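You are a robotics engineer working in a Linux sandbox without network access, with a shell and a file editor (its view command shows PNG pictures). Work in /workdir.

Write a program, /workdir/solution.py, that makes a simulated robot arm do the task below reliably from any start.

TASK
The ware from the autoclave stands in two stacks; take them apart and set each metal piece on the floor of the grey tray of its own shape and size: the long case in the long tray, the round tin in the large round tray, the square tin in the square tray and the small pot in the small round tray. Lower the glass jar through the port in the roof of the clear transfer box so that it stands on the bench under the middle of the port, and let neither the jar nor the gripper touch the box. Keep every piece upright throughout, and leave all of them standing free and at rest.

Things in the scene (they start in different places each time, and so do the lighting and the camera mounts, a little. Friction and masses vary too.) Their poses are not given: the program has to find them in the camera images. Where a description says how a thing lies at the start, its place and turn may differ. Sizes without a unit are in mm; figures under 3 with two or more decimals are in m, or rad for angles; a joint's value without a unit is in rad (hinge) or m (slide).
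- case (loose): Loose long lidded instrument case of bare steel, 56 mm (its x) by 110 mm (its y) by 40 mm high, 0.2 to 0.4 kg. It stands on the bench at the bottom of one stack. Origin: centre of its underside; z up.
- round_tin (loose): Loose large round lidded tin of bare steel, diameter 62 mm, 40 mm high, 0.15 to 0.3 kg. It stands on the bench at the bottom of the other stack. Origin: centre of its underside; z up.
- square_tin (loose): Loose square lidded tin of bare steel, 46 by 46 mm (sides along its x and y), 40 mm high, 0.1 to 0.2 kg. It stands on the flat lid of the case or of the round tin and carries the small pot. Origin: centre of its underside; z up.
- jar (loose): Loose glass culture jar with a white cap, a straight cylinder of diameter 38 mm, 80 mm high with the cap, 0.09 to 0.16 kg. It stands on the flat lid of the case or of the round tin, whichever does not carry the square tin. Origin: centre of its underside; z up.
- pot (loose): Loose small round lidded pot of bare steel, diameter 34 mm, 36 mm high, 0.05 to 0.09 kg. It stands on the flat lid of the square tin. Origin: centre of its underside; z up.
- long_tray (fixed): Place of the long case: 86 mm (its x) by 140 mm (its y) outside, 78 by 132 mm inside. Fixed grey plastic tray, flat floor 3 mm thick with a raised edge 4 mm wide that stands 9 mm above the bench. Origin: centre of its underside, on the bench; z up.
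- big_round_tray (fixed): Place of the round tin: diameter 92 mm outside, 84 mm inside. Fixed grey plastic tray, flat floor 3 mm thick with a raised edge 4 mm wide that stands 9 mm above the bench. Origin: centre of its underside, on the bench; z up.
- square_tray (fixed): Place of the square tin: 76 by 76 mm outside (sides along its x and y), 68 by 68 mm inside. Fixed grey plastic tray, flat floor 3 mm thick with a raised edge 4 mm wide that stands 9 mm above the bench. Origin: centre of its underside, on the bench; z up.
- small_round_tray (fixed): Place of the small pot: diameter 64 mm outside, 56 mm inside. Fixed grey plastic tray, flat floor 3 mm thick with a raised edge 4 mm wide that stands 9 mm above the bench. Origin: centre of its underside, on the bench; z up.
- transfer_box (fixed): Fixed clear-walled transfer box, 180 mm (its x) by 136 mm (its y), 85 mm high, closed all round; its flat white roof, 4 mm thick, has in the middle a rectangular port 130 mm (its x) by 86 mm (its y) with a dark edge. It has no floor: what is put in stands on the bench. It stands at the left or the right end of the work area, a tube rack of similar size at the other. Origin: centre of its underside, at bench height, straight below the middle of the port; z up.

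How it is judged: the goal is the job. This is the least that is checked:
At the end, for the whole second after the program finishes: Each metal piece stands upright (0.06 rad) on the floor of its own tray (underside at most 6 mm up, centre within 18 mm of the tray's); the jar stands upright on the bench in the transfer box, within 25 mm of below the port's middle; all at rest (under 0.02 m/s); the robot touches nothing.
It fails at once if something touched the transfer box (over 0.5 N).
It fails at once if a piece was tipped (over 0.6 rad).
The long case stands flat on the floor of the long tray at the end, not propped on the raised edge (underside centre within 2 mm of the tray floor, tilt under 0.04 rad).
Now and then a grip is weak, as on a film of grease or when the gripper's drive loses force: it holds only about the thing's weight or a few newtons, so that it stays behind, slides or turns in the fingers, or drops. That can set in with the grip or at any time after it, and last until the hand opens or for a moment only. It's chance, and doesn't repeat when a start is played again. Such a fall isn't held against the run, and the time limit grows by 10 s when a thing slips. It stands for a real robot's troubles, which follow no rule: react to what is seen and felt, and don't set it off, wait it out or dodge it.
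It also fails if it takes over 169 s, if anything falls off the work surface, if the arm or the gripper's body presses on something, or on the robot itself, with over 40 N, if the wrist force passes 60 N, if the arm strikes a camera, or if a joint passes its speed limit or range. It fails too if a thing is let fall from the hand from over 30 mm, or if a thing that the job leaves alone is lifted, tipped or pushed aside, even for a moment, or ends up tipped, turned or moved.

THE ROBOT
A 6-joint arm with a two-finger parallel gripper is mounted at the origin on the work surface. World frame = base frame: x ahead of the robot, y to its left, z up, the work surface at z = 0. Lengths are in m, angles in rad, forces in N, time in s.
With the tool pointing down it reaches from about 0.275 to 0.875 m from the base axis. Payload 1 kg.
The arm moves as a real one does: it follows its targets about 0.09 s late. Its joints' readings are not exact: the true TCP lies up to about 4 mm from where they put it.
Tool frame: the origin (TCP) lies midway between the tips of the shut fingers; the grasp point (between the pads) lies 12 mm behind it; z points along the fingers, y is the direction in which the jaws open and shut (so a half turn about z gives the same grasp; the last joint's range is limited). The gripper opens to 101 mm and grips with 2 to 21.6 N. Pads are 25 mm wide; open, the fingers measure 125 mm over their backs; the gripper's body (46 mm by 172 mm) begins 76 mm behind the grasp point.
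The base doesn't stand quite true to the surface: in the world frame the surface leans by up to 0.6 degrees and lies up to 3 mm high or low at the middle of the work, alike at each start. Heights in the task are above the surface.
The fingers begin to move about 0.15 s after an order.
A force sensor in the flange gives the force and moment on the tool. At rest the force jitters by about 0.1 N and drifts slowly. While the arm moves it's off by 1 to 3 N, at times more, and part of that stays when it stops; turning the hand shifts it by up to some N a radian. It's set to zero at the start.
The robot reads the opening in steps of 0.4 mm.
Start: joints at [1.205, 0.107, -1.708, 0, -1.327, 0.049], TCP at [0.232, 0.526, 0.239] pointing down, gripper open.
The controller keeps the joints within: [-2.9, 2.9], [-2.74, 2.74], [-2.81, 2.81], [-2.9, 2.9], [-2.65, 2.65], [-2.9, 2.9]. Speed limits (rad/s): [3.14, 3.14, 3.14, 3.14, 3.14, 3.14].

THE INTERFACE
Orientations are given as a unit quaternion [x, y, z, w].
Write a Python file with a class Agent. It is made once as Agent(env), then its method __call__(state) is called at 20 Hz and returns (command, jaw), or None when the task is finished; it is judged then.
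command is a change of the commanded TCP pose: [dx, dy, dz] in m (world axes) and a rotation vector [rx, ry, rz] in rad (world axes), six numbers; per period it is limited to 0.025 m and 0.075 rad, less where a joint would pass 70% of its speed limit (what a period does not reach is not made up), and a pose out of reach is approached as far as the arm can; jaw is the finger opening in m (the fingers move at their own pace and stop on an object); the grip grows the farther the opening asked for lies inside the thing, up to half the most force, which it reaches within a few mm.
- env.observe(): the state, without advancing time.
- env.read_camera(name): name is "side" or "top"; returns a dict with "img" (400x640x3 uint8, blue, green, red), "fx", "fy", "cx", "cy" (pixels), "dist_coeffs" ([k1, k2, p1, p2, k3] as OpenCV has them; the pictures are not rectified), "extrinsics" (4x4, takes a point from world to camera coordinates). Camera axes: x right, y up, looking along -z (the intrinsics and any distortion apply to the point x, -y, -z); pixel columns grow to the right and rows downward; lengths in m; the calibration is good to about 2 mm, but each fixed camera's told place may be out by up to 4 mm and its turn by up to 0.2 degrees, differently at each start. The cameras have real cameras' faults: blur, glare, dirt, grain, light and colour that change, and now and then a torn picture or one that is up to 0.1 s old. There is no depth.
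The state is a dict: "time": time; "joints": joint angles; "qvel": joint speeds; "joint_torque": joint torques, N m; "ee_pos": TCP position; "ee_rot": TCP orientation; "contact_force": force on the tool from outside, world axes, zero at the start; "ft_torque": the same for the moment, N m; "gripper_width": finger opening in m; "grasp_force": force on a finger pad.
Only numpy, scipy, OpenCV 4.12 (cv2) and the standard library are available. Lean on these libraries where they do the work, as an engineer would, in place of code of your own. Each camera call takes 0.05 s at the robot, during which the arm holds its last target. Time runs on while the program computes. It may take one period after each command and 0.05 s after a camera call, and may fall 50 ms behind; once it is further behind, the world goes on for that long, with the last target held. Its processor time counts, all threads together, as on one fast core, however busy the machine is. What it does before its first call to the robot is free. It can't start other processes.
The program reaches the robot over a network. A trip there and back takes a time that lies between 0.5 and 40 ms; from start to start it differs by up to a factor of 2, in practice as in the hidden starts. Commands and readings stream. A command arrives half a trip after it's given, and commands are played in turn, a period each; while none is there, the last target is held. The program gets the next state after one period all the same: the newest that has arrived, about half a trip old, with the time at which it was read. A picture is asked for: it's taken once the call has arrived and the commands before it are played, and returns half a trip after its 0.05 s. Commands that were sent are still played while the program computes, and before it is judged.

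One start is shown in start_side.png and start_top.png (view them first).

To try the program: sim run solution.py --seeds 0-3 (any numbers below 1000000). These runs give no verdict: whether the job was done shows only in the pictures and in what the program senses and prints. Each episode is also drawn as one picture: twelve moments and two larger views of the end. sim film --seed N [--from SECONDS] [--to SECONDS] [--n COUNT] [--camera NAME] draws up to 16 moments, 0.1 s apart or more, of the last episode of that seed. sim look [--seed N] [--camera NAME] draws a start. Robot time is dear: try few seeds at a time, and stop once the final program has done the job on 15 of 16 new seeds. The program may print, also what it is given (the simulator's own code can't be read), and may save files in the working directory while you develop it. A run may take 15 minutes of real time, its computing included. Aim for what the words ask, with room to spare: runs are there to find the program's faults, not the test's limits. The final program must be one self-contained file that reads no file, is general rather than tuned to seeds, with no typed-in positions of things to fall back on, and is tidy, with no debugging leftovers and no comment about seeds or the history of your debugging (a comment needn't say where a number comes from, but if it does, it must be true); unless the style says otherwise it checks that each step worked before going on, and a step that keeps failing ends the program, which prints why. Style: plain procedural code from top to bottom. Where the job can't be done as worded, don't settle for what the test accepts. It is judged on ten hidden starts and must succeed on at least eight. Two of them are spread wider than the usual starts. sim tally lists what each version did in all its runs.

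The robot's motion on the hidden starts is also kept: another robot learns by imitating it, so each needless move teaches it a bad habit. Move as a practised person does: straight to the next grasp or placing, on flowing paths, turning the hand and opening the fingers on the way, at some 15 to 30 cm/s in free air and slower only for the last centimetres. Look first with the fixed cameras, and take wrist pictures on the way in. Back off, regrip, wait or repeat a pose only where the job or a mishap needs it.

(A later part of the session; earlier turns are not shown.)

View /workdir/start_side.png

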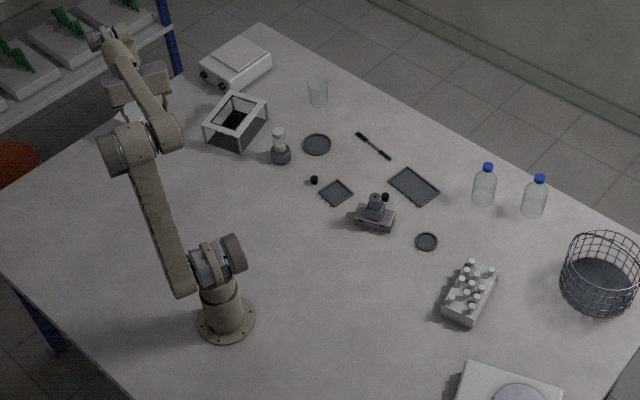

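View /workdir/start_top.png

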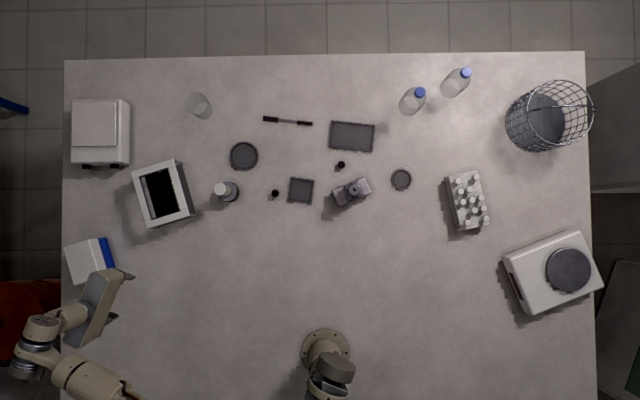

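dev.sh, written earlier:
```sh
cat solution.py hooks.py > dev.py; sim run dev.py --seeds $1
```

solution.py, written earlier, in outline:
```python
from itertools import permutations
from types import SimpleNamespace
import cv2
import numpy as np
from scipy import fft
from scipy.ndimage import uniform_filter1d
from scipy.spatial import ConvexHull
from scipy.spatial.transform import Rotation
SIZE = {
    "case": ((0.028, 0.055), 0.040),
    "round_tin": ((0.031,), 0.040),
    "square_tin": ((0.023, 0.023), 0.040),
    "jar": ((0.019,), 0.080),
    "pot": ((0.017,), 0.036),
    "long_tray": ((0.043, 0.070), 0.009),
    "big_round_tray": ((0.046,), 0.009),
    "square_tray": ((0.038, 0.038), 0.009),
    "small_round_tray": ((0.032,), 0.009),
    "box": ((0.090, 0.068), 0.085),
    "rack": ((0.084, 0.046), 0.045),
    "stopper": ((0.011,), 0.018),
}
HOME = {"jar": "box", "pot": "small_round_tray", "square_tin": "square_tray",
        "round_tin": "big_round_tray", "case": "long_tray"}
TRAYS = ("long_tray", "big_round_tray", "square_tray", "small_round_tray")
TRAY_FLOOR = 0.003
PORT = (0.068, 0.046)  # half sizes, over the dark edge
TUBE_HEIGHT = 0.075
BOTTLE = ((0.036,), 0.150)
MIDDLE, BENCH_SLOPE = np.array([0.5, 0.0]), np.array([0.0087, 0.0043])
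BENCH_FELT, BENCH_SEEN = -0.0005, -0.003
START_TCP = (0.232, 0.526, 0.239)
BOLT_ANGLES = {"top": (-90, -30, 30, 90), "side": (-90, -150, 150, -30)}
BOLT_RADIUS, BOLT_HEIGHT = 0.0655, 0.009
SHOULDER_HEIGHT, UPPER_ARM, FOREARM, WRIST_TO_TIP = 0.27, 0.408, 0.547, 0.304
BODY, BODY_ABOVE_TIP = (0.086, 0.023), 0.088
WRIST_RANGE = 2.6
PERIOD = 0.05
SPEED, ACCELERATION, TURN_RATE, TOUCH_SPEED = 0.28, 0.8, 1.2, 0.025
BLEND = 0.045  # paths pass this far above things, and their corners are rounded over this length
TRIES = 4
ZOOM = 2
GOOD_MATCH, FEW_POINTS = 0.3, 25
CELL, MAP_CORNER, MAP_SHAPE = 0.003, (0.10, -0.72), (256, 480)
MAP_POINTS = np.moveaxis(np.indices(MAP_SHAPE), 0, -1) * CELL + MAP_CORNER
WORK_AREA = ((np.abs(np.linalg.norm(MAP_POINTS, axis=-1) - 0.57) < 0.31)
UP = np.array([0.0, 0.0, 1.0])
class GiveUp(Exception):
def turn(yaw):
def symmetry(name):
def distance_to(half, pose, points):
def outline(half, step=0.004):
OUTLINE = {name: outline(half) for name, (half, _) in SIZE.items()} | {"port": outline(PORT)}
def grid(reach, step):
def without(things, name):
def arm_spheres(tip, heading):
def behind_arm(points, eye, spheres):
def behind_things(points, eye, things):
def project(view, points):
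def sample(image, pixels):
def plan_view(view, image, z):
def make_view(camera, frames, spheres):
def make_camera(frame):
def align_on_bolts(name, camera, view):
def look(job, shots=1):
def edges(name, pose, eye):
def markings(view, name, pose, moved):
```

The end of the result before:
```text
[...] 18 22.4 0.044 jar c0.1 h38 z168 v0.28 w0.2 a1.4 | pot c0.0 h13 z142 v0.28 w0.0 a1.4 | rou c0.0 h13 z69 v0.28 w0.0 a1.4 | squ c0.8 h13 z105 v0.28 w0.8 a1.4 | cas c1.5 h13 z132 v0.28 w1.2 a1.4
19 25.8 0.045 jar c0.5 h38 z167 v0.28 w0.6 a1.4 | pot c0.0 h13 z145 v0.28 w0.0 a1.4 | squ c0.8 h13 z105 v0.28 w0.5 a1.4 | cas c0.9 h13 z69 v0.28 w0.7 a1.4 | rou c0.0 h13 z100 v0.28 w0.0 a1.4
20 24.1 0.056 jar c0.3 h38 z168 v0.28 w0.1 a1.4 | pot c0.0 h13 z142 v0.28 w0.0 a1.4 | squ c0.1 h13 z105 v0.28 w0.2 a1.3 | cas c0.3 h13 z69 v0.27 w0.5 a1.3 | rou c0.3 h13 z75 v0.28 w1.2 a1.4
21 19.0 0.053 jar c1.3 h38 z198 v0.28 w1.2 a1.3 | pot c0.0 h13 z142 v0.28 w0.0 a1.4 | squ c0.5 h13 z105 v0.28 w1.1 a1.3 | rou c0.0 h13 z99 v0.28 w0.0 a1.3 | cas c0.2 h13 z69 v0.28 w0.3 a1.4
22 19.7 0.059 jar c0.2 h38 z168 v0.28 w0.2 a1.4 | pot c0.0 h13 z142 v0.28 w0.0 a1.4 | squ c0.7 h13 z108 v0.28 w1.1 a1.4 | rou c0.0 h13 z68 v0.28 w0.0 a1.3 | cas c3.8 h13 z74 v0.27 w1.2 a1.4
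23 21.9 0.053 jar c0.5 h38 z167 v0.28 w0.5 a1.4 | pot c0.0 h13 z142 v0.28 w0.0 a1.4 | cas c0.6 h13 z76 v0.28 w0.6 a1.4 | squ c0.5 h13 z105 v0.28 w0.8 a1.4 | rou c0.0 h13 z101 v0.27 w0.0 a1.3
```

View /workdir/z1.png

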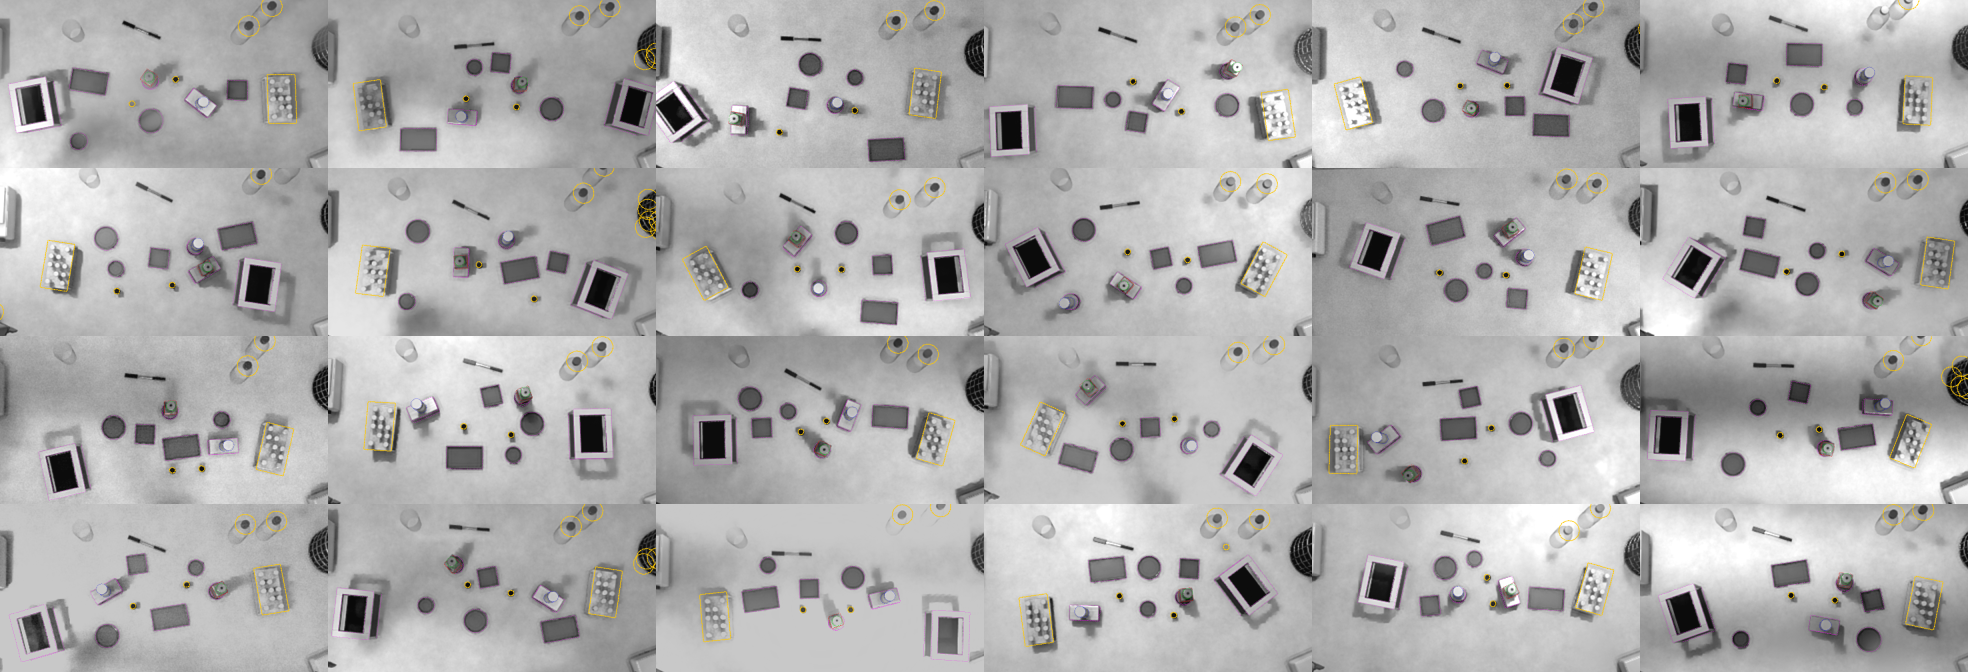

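```bash
cd /workdir; time bash dev.sh 0-1
```

```text
seed 0: ran (32.29 s, 0.42 s of it while the program computed)
  peaks (forces smoothed over 0.04 s; joint_speed as a share of its limit): {'wrist_N': 11.54, 'joint_speed': 0.49}
  printed:
    4.69 grip 38: w 37.9 gf 10.8 [ 500. -143.   78.] 0.11 [ 0.1  0.2 -0.1]
    8.44    down from 4.0 at 0.4 push 6.1 w 37.9 gf 10.8 place heading 0.19 cost 0.4
    8.49    see pot q0.56 n92 d[ 1.  -0.5  0. ] 
    11.88 grip 34: w 33.8 gf 10.8 [591.5  45.   93. ] 0.19 [ 0.1  0.4 -0. ]
    14.38    down from 4.0 at 0.0 push 12.9 w 33.8 gf 10.8 place heading 0.19 cost 0.0
    14.43    see jar* q0.81 n49 d[0. 0. 0.]; square_tin q0.40 n146 d[-1.  1. -0.] 
    17.47 grip 46: w 46.1 gf 10.8 [595.5  49.5  53. ] -0.60 [-0.1  0.4 -0.2]
    19.92    down from 4.0 at -0.3 push 4.6 w 46.1 gf 10.8 place heading -0.04 cost 1.0
    19.97    see pot* q0.88 n42 d[-0.5  1.   0. ]; case q0.60 n254 d[0. 0. 0.] 
    22.26 grip 56: w 55.9 gf 10.8 [ 504.5 -145.5   13. ] -0.67 [ 0.6 -0.1  0.2]
    24.96    down from 4.0 at 0.5 push 3.5 w 55.9 gf 10.8 place heading -0.17 cost 0.9
    25.01    see square_tin* q0.54 n146 d[-2.  1.  0.]; round_tin q0.45 n156 d[3.5 2.  0. ] 
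    27.60 grip 62: w 61.9 gf 10.8 [594.5  46.5  13. ] -0.17 [ 0.1  0.3 -0.2]
    29.40    down from 4.0 at -0.3 push 14.4 w 61.9 gf 10.8 place heading -0.17 cost 0.0
    29.45    see case* q0.72 n133 d[0.  2.5 0. ] 
    30.84    see jar* q0.81 n49 d[0. 0. 0.]; pot* q0.74 n93 d[-0.5 -0.5  0. ]; square_tin* q0.54 n146 d[0. 0. 0.]; round_tin* q0.56 n84 d[-2. -1.  0.]; case* q0.68 n156 d[-1.  -0.5  0. ] 
    done: every piece was seen in its place
    logs/17859742.pkl
seed 1: ran (37.85 s, 0.66 s of it while the program computed)
  peaks (forces smoothed over 0.04 s; joint_speed as a share of its limit): {'wrist_N': 7.94, 'joint_speed': 0.23}
  printed:
    3.83 grip 38: w 37.9 gf 10.8 [456. 112.  78.] -0.42 [-0.   0.4 -0.1]
    7.73    down from 4.0 at 0.1 push 7.8 w 37.9 gf 10.8 place heading -0.30 cost 0.1
    7.78    see pot q0.74 n40 d[1.5 2.  0. ] 
    11.18 grip 34: w 33.8 gf 10.8 [ 577.  -106.5   93. ] -0.30 [0.1 0.1 0. ]
    13.12    down from 4.0 at -0.1 push 5.8 w 33.8 gf 10.8 place heading -0.30 cost 0.0
    13.18    see jar* q0.88 n102 d[0.5 3.  0. ]; square_tin q0.37 n146 d[-1.5 -3.  -5.7] 
    15.62 grip 46: w 46.1 gf 10.7 [ 571.5 -110.    53. ] -0.12 [0.6 0.1 0.5]
    16.27    FOLLOW lost [594.7 -93.1 108.4] tick 13 of 27 min gf 0.0
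    square_tin: it slipped from the fingers; looking for it again
    17.77    search square_tin [ 565.5 -103.5   40.  1399.9] 0.35 146
    17.77    see jar* q0.88 n102 d[-0.5 -0.5  0. ]; pot* q0.76 n92 d[-3.5 -2.   0. ]; round_tin q0.62 n88 d[-1.   0.5  0. ]; case q0.50 n252 d[ 0.  -1.  -1.1] 
    19.93 grip 46: w 46.1 gf 10.8 [ 565.5 -103.5   53. ] -0.17 [0.3 0.2 0.2]
    21.77    down from 4.0 at 0.1 push 9.1 w 46.1 gf 10.8 place heading -0.11 cost 0.1
    21.82    see round_tin q0.53 n104 d[-2. -2.  0.] 
    23.98 grip 62: w 61.9 gf 10.8 [ 576.  -109.5   13. ] -0.11 [0.7 0.2 0.4]
    25.68    down from 4.0 at 0.4 push 6.5 w 61.9 gf 10.8 place heading -0.11 cost 0.2
    25.73    see square_tin* q0.62 n70 d[-2.   2.5  2.3]; case q0.51 n252 d[0.  0.5 0. ] 
    28.73 grip 56: w 56.2 gf 10.8 [457.  115.5  13. ] -0.11 [0.9 0.4 0.4]
    29.38    FOLLOW lost [446.3 138.1  76. ] tick 13 of 30 min gf 0.0
    case: it slipped from the fingers; looking for it again
    30.88    search case [ 448.   117.     0.  3030.7] 0.51 252
    30.88    see jar* q0.89 n102 d[0. 0. 0.]; pot* q0.79 n92 d[ 0.  -0.5  0. ]; square_tin* q0.52 n148 d[-3.5  0.  -1.1]; round_tin* q0.62 n156 d[-0.5  3.   0. ] 
    33.09 grip 56: w 55.9 gf 10.8 [448. 117.  13.] -0.11 [0.6 0.5 0.2]
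    34.94    down from 4.0 at 0.4 push 8.2 w 55.9 gf 10.8 place heading -0.02 cost 0.2
    34.99    see  
    36.39    see jar* q0.88 n102 d[0. 0. 0.]; pot* q0.79 n92 d[1.  0.5 0. ]; square_tin* q0.54 n148 d[0.5 0.  0. ]; round_tin* q0.61 n156 d[ 0.  -0.5  0. ]; case* q0.61 n216 d[-1.5 -6.   0. ] 
    done: every piece was seen in its place
    logs/17892423.pkl
seed 0 drawn, picture: /workdir/pics/film_29_0.png
seed 1 drawn, picture: /workdir/pics/film_29_1.png
2 run

real	1m36.913s
user	0m0.068s
sys	0m0.018s
```

View /workdir/pics/film_29_1.png

```bash
cd /workdir; cat > tr.py <<'E'
import pickle,sys,numpy as np
import solution as S
np.set_printoptions(precision=1,suppress=True,linewidth=200)
L=pickle.load(open('logs/%s.pkl'%sys.argv[1],'rb'))
for a,b in zip(sys.argv[2::2],sys.argv[3::2]):
    for tip,h,j,s in L['ticks']:
        if float(a)<=s['time']<=float(b):
            p=s['ee_pos']-[0,0,S.bench_level(s['ee_pos'])]
            print('%.2f'%s['time'],tip*1e3,p*1e3,'F',s['contact_force'],'T',s['ft_torque']*100,'jaw %.0f w %.1f gf %.1f'%(j*1e3,s['gripper_width']*1e3,s['grasp_force']))
    print()
E
python3 tr.py 17892423 14.7 16.6 28.3 29.6; python3 tr.py 17859742 13.5 15.2 28.7 29.6; sim film --seed 1 --from 28.5 --to 30.0 --n 12
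```

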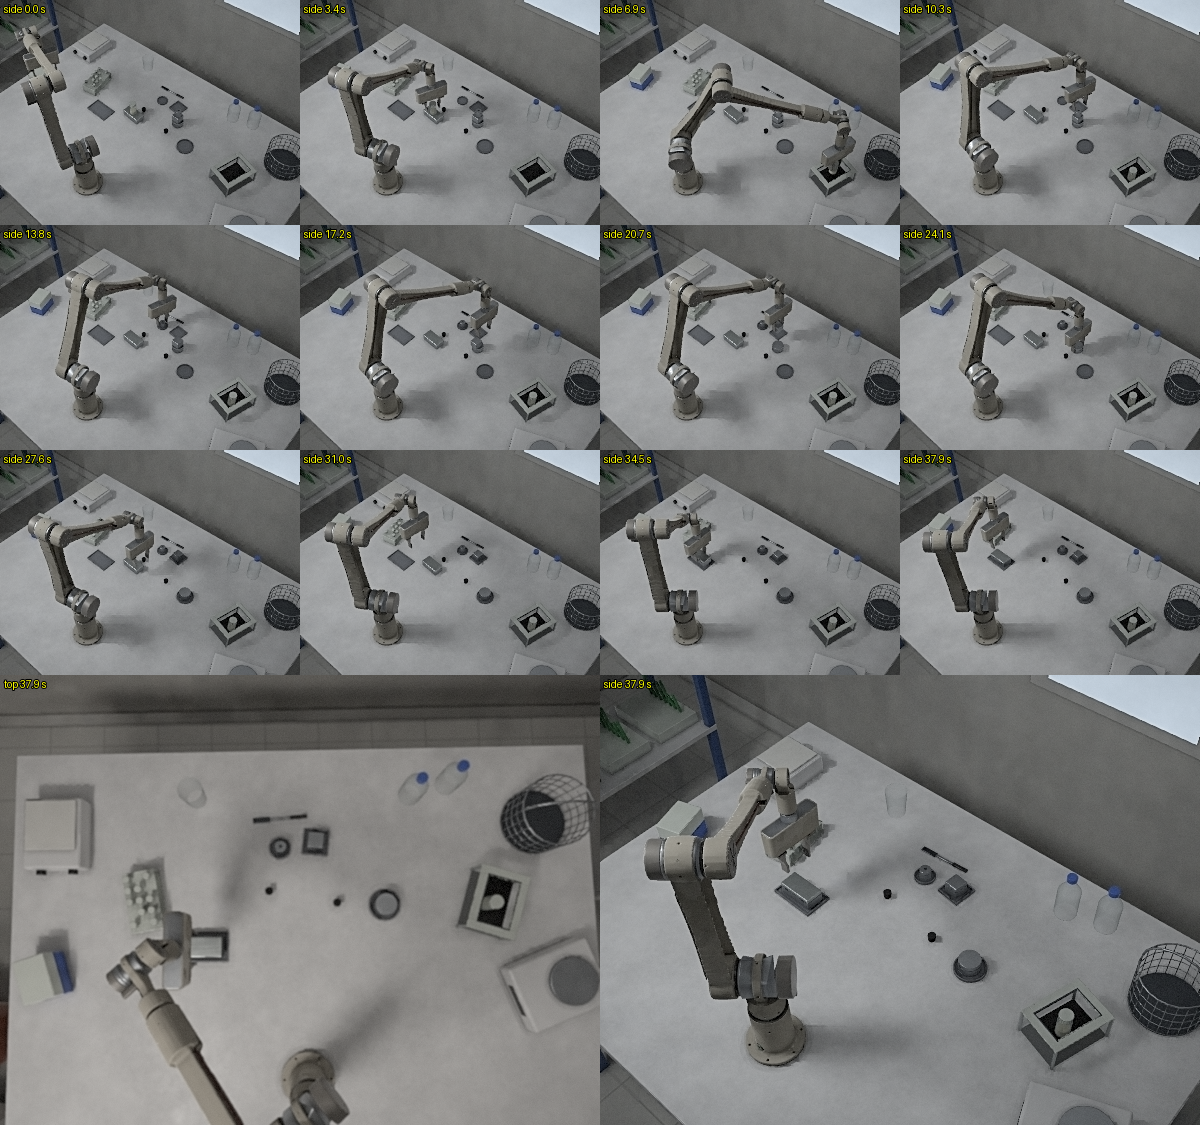

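```text
14.72 [ 571.9 -109.2   91.4] [ 579.  -101.7  117.3] F [0.5 0.4 1.1] T [-4.6  0.8 -2.6] jaw 72 w 72.0 gf 0.0
14.78 [ 571.5 -110.    81.6] [ 576.7 -106.6  109. ] F [1.6 0.6 0.3] T [-5.8  5.8  0.1] jaw 72 w 72.0 gf 0.0
14.82 [ 571.5 -110.    73.8] [ 575.3 -109.7   98.5] F [ 1.7 -0.2  0.9] T [-6.2  0.9 -0.7] jaw 72 w 72.0 gf 0.0
14.88 [ 571.5 -110.    67.7] [ 573.5 -110.6   87.4] F [ 1.4 -0.1  0.9] T [-5.3  2.8 -0.2] jaw 72 w 72.0 gf 0.0
14.93 [ 571.5 -110.    62.9] [ 571.7 -110.2   77.6] F [ 0.3  0.3 -0.8] T [1.2 4.6 0.2] jaw 72 w 72.0 gf 0.0
14.97 [ 571.5 -110.    59.2] [ 571.5 -110.    70.5] F [ 1.1  0.7 -0.2] T [ 2.9  3.2 -1.2] jaw 72 w 72.0 gf 0.0
15.03 [ 571.5 -110.    56.3] [ 572.1 -110.3   65.5] F [ 1.1 -0.3 -0.3] T [-1.8  0.6 -0.5] jaw 72 w 72.0 gf 0.0
15.07 [ 571.5 -110.    54. ] [ 572.6 -110.5   61.8] F [1.5 0.7 0.4] T [-2.2  0.4 -0.5] jaw 72 w 72.0 gf 0.0
15.12 [ 571.5 -110.    53. ] [ 572.7 -110.3   58.6] F [0.6 0.4 0.6] T [ 0.6 -1.   0.4] jaw 72 w 72.0 gf 0.0
15.18 [ 571.5 -110.    53. ] [ 572.4 -110.2   55.8] F [ 1.1  0.8 -0.4] T [-1.1 -0.5 -1.7] jaw 32 w 72.0 gf 0.0
15.22 [ 571.5 -110.    53. ] [ 571.8 -110.1   53.9] F [ 1.   1.  -0.9] T [ 0.3  0.1 -2.5] jaw 32 w 72.0 gf 0.0
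15.28 [ 571.5 -110.    53. ] [ 571.4 -110.    53.2] F [ 0.5  1.5 -0.8] T [ 0.5  2.6 -2. ] jaw 32 w 72.0 gf 0.0
15.32 [ 571.5 -110.    53. ] [ 571.8 -110.    53.4] F [ 1.2  1.  -0.8] T [-1.6  2.  -1. ] jaw 32 w 70.9 gf 0.0
15.38 [ 571.5 -110.    53. ] [ 572.4 -110.    53.8] F [ 1.6  0.5 -0.1] T [-1.8 -1.3 -0.1] jaw 32 w 66.4 gf 0.0
15.43 [ 571.5 -110.    53. ] [ 572.3 -110.    53.8] F [1.4 0.5 0.4] T [-0.5 -0.5 -1.5] jaw 32 w 60.0 gf 0.0
15.47 [ 571.5 -110.    53. ] [ 572.5 -110.    53.5] F [ 1.7  0.3 -0.2] T [-5.4 -6.8 -0.9] jaw 32 w 52.9 gf 0.0
15.53 [ 571.5 -110.    53. ] [ 572.4 -110.    53.5] F [2.  0.8 0.4] T [ 4.9  4.5 -1.4] jaw 32 w 46.1 gf 7.0
15.57 [ 571.5 -110.    53. ] [ 572.1 -109.9   53.5] F [0.9 0.8 0.4] T [-2.  -0.1 -0.4] jaw 32 w 46.1 gf 10.7
15.62 [ 571.5 -110.    53. ] [ 572.1 -109.9   53.5] F [0.9 0.8 0.5] T [ 0.9  0.  -1.5] jaw 32 w 46.1 gf 10.7
15.68 [ 571.5 -110.    54. ] [ 572.1 -109.9   53.5] F [0.7 0.7 1. ] T [-0.7 -0.6 -2.7] jaw 32 w 46.1 gf 10.7
15.72 [ 571.5 -110.    56.7] [ 572.1 -109.9   53.4] F [1.1 0.6 0.5] T [-2.  -6.8  1.3] jaw 32 w 46.1 gf 10.8
15.78 [ 571.5 -110.    60.7] [ 571.9 -109.9   53.5] F [ 2.2  0.9 -1.7] T [ -5.6 -15.7  -1.9] jaw 32 w 46.1 gf 10.8
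15.82 [ 571.5 -110.    66.1] [ 569.5 -109.4   53.9] F [ 1.4  1.4 -2.8] T [-2.7 -3.6 -0.2] jaw 32 w 46.1 gf 10.8
15.88 [ 571.8 -109.7   73.2] [ 566.8 -108.9   55.9] F [-0.1  0.6 -2.7] T [-1.6  7.1 -0.5] jaw 32 w 46.1 gf 10.8
15.93 [ 573.2 -108.8   81.9] [ 566.4 -108.9   60.6] F [ 0.7  1.5 -2.9] T [-1.1  4.9 -0.2] jaw 32 w 46.1 gf 10.8
15.97 [ 576.3 -106.5   91.1] [ 567.4 -108.8   68.3] F [ 0.2 -0.1 -2.4] T [-2.9  6.1 -0.1] jaw 32 w 45.8 gf 10.8
16.02 [ 580.9 -103.2   97.8] [ 569.8 -108.2   78.2] F [-1.2  0.8 -1.7] T [-5.5  7.4  0.6] jaw 32 w 45.4 gf 10.6
16.07 [587.1 -98.7 102.5] [ 575.2 -106.5   89.2] F [-1.  -1.  -1.5] T [-4.6  7.5 -2. ] jaw 32 w 36.8 gf 0.0
16.12 [591.4 -95.6 105.8] [ 582.  -103.6   98.8] F [-0.4 -0.4 -0.3] T [-5.6  1.6 -0. ] jaw 32 w 33.8 gf 0.0
16.18 [593.8 -93.8 107.7] [588.9 -99.5 105. ] F [0.2 2.2 1.2] T [-1.4 -9.2 -0.5] jaw 32 w 32.6 gf 0.0
16.23 [594.7 -93.1 108.4] [593.1 -95.6 108. ] F [0.7 1.9 0.5] T [ 3.9 -4.8 -0.6] jaw 32 w 32.2 gf 0.0
16.27 [594.7 -93.1 108.4] [594.6 -93.3 108.8] F [ 1.3  2.2 -0. ] T [ 1.5 -0.1 -0.4] jaw 32 w 32.2 gf 0.0
16.32 [594.7 -93.1 108.4] [594.8 -92.5 108.4] F [1.4 1.5 0. ] T [ 0.8 -0.7 -2.1] jaw 72 w 31.9 gf 0.0
16.38 [594.7 -93.1 108.4] [594.1 -92.4 107.6] F [0.8 0.5 0.3] T [-2.6  0.6 -1.4] jaw 72 w 31.9 gf 0.0
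16.43 [594.7 -93.1 108.4] [593.5 -92.5 107. ] F [ 0.8  0.3 -0.4] T [-3.8  3.2 -2.1] jaw 72 w 31.9 gf 0.0
16.48 [594.7 -93.1 108.4] [593.8 -92.5 107. ] F [ 0.7  0.7 -0.5] T [-1.9  0.   0.4] jaw 72 w 33.0 gf 0.0
16.52 [594.7 -93.1 108.4] [594.  -92.4 107.4] F [ 0.7  0.9 -0.4] T [ 0.3 -1.2  0.4] jaw 72 w 37.9 gf 0.0
16.57 [594.7 -93.1 108.4] [594.1 -92.5 107.5] F [1.1 1.  0.1] T [-0.7  0.8 -1.8] jaw 72 w 44.2 gf 0.0

28.32 [457.  115.5  13. ] [457.4 115.6  13.8] F [ 1.5  0.4 -0.2] T [ 0.7  1.5 -1.8] jaw 42 w 82.1 gf 0.0
28.38 [457.  115.5  13. ] [457.1 115.5  13.3] F [ 1.2  0.7 -0.2] T [-1.6  1.1 -1.7] jaw 42 w 82.1 gf 0.0
28.43 [457.  115.5  13. ] [457.6 115.7  13.4] F [0.8 0.2 0.2] T [-1.3  0.8 -2.3] jaw 42 w 81.0 gf 0.0
28.48 [457.  115.5  13. ] [458.  115.9  13.7] F [1.7 0.7 0.5] T [ 0.7 -0.6 -2.8] jaw 42 w 76.1 gf 0.0
28.52 [457.  115.5  13. ] [457.7 115.8  13.5] F [1.2 0.8 0.5] T [-1.   0.7 -0.8] jaw 42 w 69.8 gf 0.0
28.57 [457.  115.5  13. ] [457.8 115.7  13.2] F [ 2.1 -0.2  0.2] T [-8.  -9.4 -0.2] jaw 42 w 63.0 gf 0.0
28.62 [457.  115.5  13. ] [458.3 115.8  13.4] F [ 3.3  0.3 -0.8] T [10.3 18.6  0.2] jaw 42 w 56.2 gf 4.6
28.68 [457.  115.5  13. ] [457.9 115.9  13.3] F [ 1.4  0.4 -0.3] T [-12.9 -13.4  -3.4] jaw 42 w 56.2 gf 10.8
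28.73 [457.  115.5  13. ] [457.9 115.9  13.4] F [0.3 0.9 0.9] T [-6.4 -1.3 -0.8] jaw 42 w 56.2 gf 10.8
28.77 [457.  115.5  14. ] [457.8 115.9  13.3] F [0.9 0.5 0.6] T [ -8.5 -11.1  -1. ] jaw 42 w 56.2 gf 10.8
28.82 [457.  115.5  16.8] [457.9 116.   13.3] F [1.3 1.1 0.1] T [ -4.7 -11.7  -9.2] jaw 42 w 55.9 gf 9.2
28.88 [457.  115.5  20.9] [457.5 115.9  13.3] F [ 2.3  1.6 -1.5] T [  2.6 -27.    0.8] jaw 42 w 55.9 gf 8.0
28.93 [457.  115.5  26.5] [455.6 115.3  14.9] F [ 1.1  1.2 -1.5] T [ -0.7 -15.2  -2.1] jaw 42 w 55.9 gf 7.9
28.98 [457.  115.6  33.9] [454.  115.   18.2] F [ 1.3  1.5 -1.5] T [ -2.6 -11.2  -2. ] jaw 42 w 55.9 gf 7.9
29.02 [456.6 116.4  43.2] [453.6 114.8  23.4] F [ 1.9  1.2 -1.9] T [ -1.8 -11.4  -1. ] jaw 42 w 55.9 gf 7.9
29.07 [455.3 119.1  53.6] [453.4 114.9  30.7] F [ 1.6  0.2 -2.1] T [-3.8 -7.7 -2.3] jaw 42 w 55.9 gf 7.9
29.12 [453.1 123.7  62.1] [453.9 115.8  40. ] F [ 2.9  0.6 -2. ] T [-10.4 -17.1  -0.6] jaw 42 w 53.6 gf 0.0
29.18 [450.1 130.1  68.3] [453.4 118.6  51. ] F [-0.5 -0.3  0.3] T [-10.5   5.2  -0.7] jaw 42 w 46.1 gf 0.0
29.23 [448.  134.6  72.6] [452.8 123.7  60.7] F [-0.6  1.3 -0.7] T [-5.5 -0.9 -1.4] jaw 42 w 43.5 gf 0.0
29.27 [446.8 137.1  75.1] [451.1 129.8  67.9] F [0.8 1.3 0.4] T [ 2.5 -3.6 -0.1] jaw 42 w 42.4 gf 0.0
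29.32 [446.3 138.1  76. ] [448.3 134.5  72.5] F [-0.7  0.1  0. ] T [ 3.2  6.6 -1.1] jaw 42 w 42.0 gf 0.0
29.38 [446.3 138.1  76. ] [446.6 137.2  74.7] F [0.8 2.4 0.6] T [ 1.2  2.5 -3.4] jaw 42 w 42.0 gf 0.0
29.43 [446.3 138.1  76. ] [445.7 138.3  75.4] F [0.9 1.2 0. ] T [ 1.   0.5 -2.1] jaw 82 w 42.0 gf 0.0
29.48 [446.3 138.1  76. ] [445.2 138.4  75.1] F [ 1.   1.2 -0.4] T [ 0.3  0.6 -3.5] jaw 82 w 42.0 gf 0.0
29.52 [446.3 138.1  76. ] [444.8 138.   74.8] F [ 1.2  0.9 -0.4] T [-2.3 -0.2 -0.8] jaw 82 w 42.0 gf 0.0
29.57 [446.3 138.1  76. ] [444.8 138.1  74.8] F [ 1.6  1.  -0. ] T [-1.1  2.8 -0.9] jaw 82 w 43.1 gf 0.0

13.53 [370.4 309.6  60.3] [385.7 297.5  79.5] F [-4.7  1.5 -1.3] T [-1.  16.5 -0.2] jaw 20 w 33.8 gf 10.8
13.58 [366.6 314.1  51.5] [378.9 307.1  73.6] F [-4.3  0.   0.2] T [ 3.1 17.   1.7] jaw 20 w 33.8 gf 10.8
13.63 [364.5 316.6  43.4] [373.4 314.1  65.6] F [-5.3  0.3 -1. ] T [ 2.6 20.4  1.7] jaw 20 w 33.8 gf 10.8
13.68 [363.4 317.9  36.9] [369.  318.1  56.4] F [-3.6  0.6 -0.3] T [ 3.3 20.   2. ] jaw 20 w 33.8 gf 10.8
13.73 [362.9 318.6  31.6] [365.9 319.8  47.5] F [-4.8  0.4 -0.7] T [-1.7 17.5  1.2] jaw 20 w 33.8 gf 10.8
13.78 [362.6 318.8  27.5] [364.2 320.5  40.2] F [-4.7 -0.4 -0.1] T [-1.1 19.4  0.2] jaw 20 w 33.8 gf 10.8
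13.83 [362.5 319.   24.3] [363.8 321.   34.6] F [-5.4 -1.1 -0.8] T [-1.9 16.8 -0.9] jaw 20 w 33.8 gf 10.8
13.88 [362.5 319.   21.8] [363.8 321.1  30.1] F [-4.8 -0.4 -0.9] T [ 0.4 15.6  1. ] jaw 20 w 33.8 gf 10.8
13.93 [362.5 319.   20. ] [363.7 320.8  26.4] F [-4.9 -0.7 -0.4] T [-4.2 15.5  0.3] jaw 20 w 33.8 gf 10.8
13.98 [362.5 319.   18.7] [363.3 320.5  23.3] F [-4.8 -0.2  0.7] T [-2.6 16.9 -0.9] jaw 20 w 33.8 gf 10.8
14.03 [362.5 319.   17.5] [363.  320.2  21. ] F [-4.5  0.2 -0.4] T [-1.8 16.2  2.3] jaw 20 w 33.8 gf 10.8
14.08 [362.5 319.   16.2] [362.9 320.1  19.4] F [-4.3 -0.1  0.2] T [-2.9 15.1  1.3] jaw 20 w 33.8 gf 10.8
14.13 [362.5 319.   15. ] [363.  320.2  18.1] F [-4.2 -0.1 -0.5] T [-2.3 17.5 -0.7] jaw 20 w 33.8 gf 10.8
14.18 [362.5 319.   13.7] [363.1 320.2  16.8] F [-4.1 -0.2  0.1] T [-1.9 14.2  1.5] jaw 20 w 33.8 gf 10.8
14.23 [362.5 319.   12.5] [363.2 320.3  16.2] F [-5.3 -1.   0.8] T [-6.1 25.1  2.3] jaw 20 w 33.8 gf 10.8
14.28 [362.5 319.   11.2] [363.7 320.7  16.1] F [-5.8 -1.2  6.5] T [-19.1  43.7   0.9] jaw 20 w 33.8 gf 10.8
14.33 [362.5 319.   10. ] [364.2 321.   16.1] F [-6.1 -1.9 10.1] T [-30.   57.2   1.9] jaw 20 w 33.8 gf 10.8
14.38 [362.5 319.   16.1] [364.8 321.5  16. ] F [-6.4 -2.7 12.6] T [-37.2  67.4   1. ] jaw 20 w 33.8 gf 10.8
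14.43 [362.5 319.   16.1] [365.  321.7  16.1] F [-4.8 -1.5  6.7] T [-17.8  40.2   1.3] jaw 48 w 33.8 gf 10.8
14.62 [362.5 319.   16.1] [362.8 319.8  15.6] F [-3.8 -0.5 -0.1] T [-2.5 13.6  1.8] jaw 48 w 38.6 gf 0.0
14.67 [362.5 319.   16.1] [361.9 318.9  15.1] F [-4.  -0.5 -0.2] T [-2.4 16.2  0.6] jaw 48 w 44.2 gf 0.0
14.72 [362.5 319.   16.1] [361.7 318.7  14.9] F [-3.9 -0.4 -0.4] T [-1.7 16.4  0.9] jaw 48 w 46.5 gf 0.0
14.77 [362.5 319.   17. ] [361.9 318.9  15. ] F [-3.6  0.1 -0.2] T [-1.2 13.1 -0.7] jaw 48 w 47.6 gf 0.0
14.82 [362.5 319.   19.9] [361.9 318.9  15.2] F [-3.8  0.1 -0.4] T [-0.  10.7  0.9] jaw 48 w 48.0 gf 0.0
14.87 [362.5 319.   24. ] [361.2 318.2  15.8] F [-4.1 -0.2 -1.7] T [-1.4 10.7 -0.8] jaw 48 w 48.0 gf 0.0
14.92 [362.5 319.   29.6] [360.1 317.1  17.8] F [-4.  -1.4 -2. ] T [-3.1 13.5 -1. ] jaw 48 w 48.0 gf 0.0
14.97 [362.5 319.   37.1] [359.8 316.8  21.8] F [-4.8 -0.5 -0.9] T [-2.8 16.7 -0.2] jaw 48 w 48.0 gf 0.0
15.02 [362.7 318.7  46.4] [360.2 317.2  28. ] F [-4.8 -1.4 -2.5] T [-3.3 12.3 -0.3] jaw 48 w 48.0 gf 0.0
15.07 [364.1 317.2  57.5] [360.7 317.6  36.1] F [-4.6  0.1 -0.4] T [-0.4 15.1  0.1] jaw 48 w 48.0 gf 0.0
15.12 [367.  313.8  68.3] [361.3 317.5  46. ] F [-4.6  0.6 -0.8] T [ 2.  17.2  1. ] jaw 72 w 48.0 gf 0.0
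15.17 [371.3 308.8  76.9] [363.  316.2  57. ] F [-6.1  1.4 -0.6] T [ 0.5 20.8 -1.1] jaw 72 w 48.0 gf 0.0

28.70 [440.1  43.   36.5] [446.   44.   54.2] F [-2.1  0.2 -1.3] T [-0.7 14.7  1.1] jaw 48 w 61.9 gf 10.8
28.75 [439.5  43.   31.4] [441.9  43.7  45.9] F [-4.  -0.3 -2.2] T [-0.9 17.6  0.4] jaw 48 w 61.9 gf 10.8
28.80 [439.2  43.   27.4] [440.   43.5  39. ] F [-2.6 -0.4 -2.7] T [-0.6 16.6  1.6] jaw 48 w 61.9 gf 10.8
28.85 [439.   43.   24.3] [440.   43.6  33.8] F [-2.4 -0.4 -3.3] T [ 0.1 12.  -0.1] jaw 48 w 61.9 gf 10.8
28.90 [439.   43.   21.8] [440.7  43.6  29.8] F [-1.9 -0.5 -2.4] T [-1.1  6.9  1.5] jaw 48 w 61.9 gf 10.8
28.95 [439.  43.  20.] [441.   43.6  26.5] F [-1.5  0.6 -2.1] T [-2.6  5.8  1.3] jaw 48 w 61.9 gf 10.8
29.00 [439.   43.   18.8] [440.8  43.7  23.6] F [-0.7  0.  -1.8] T [-0.4  4.2  0.3] jaw 48 w 61.9 gf 10.8
29.05 [439.   43.   17.5] [440.2  43.5  21.2] F [-1.9  0.5 -2.5] T [-0.6  6.7  0.7] jaw 48 w 61.9 gf 10.8
29.10 [439.   43.   16.3] [439.8  43.5  19.4] F [-1.6  0.  -2.2] T [-2.9  9.2  0.9] jaw 48 w 61.9 gf 10.8
29.15 [439.  43.  15.] [439.8  43.5  17.9] F [-1.4 -0.5 -2.4] T [-2.7  8.3 -0.1] jaw 48 w 61.9 gf 10.8
29.20 [439.   43.   13.8] [440.   43.5  16.6] F [-1.7 -0.6 -2.2] T [-1.1  7.1  0.7] jaw 48 w 61.9 gf 10.8
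29.25 [439.   43.   12.5] [440.   43.4  15.8] F [-3.1 -0.  -1.6] T [-3.8 19.2  1.8] jaw 48 w 61.9 gf 10.8
29.30 [439.   43.   11.3] [440.7  43.5  15.7] F [-3.5  0.1  4.1] T [ 1.6 39.8 -0.3] jaw 48 w 61.9 gf 10.8
29.35 [439.  43.  10.] [441.2  43.5  15.7] F [-4.3  0.3  9.3] T [-0.3 67.4  1.5] jaw 48 w 61.9 gf 10.8
29.40 [439.   43.   15.7] [441.8  43.5  15.7] F [-5.3 -0.1 12.1] T [ 0.4 86.4  0.3] jaw 48 w 61.9 gf 10.8
29.45 [439.   43.   15.7] [442.   43.5  15.7] F [-3.3  0.3  6.6] T [ 4.3 55.9  1.2] jaw 76 w 61.9 gf 10.8

picture: /workdir/pics/part_0_1.png
```

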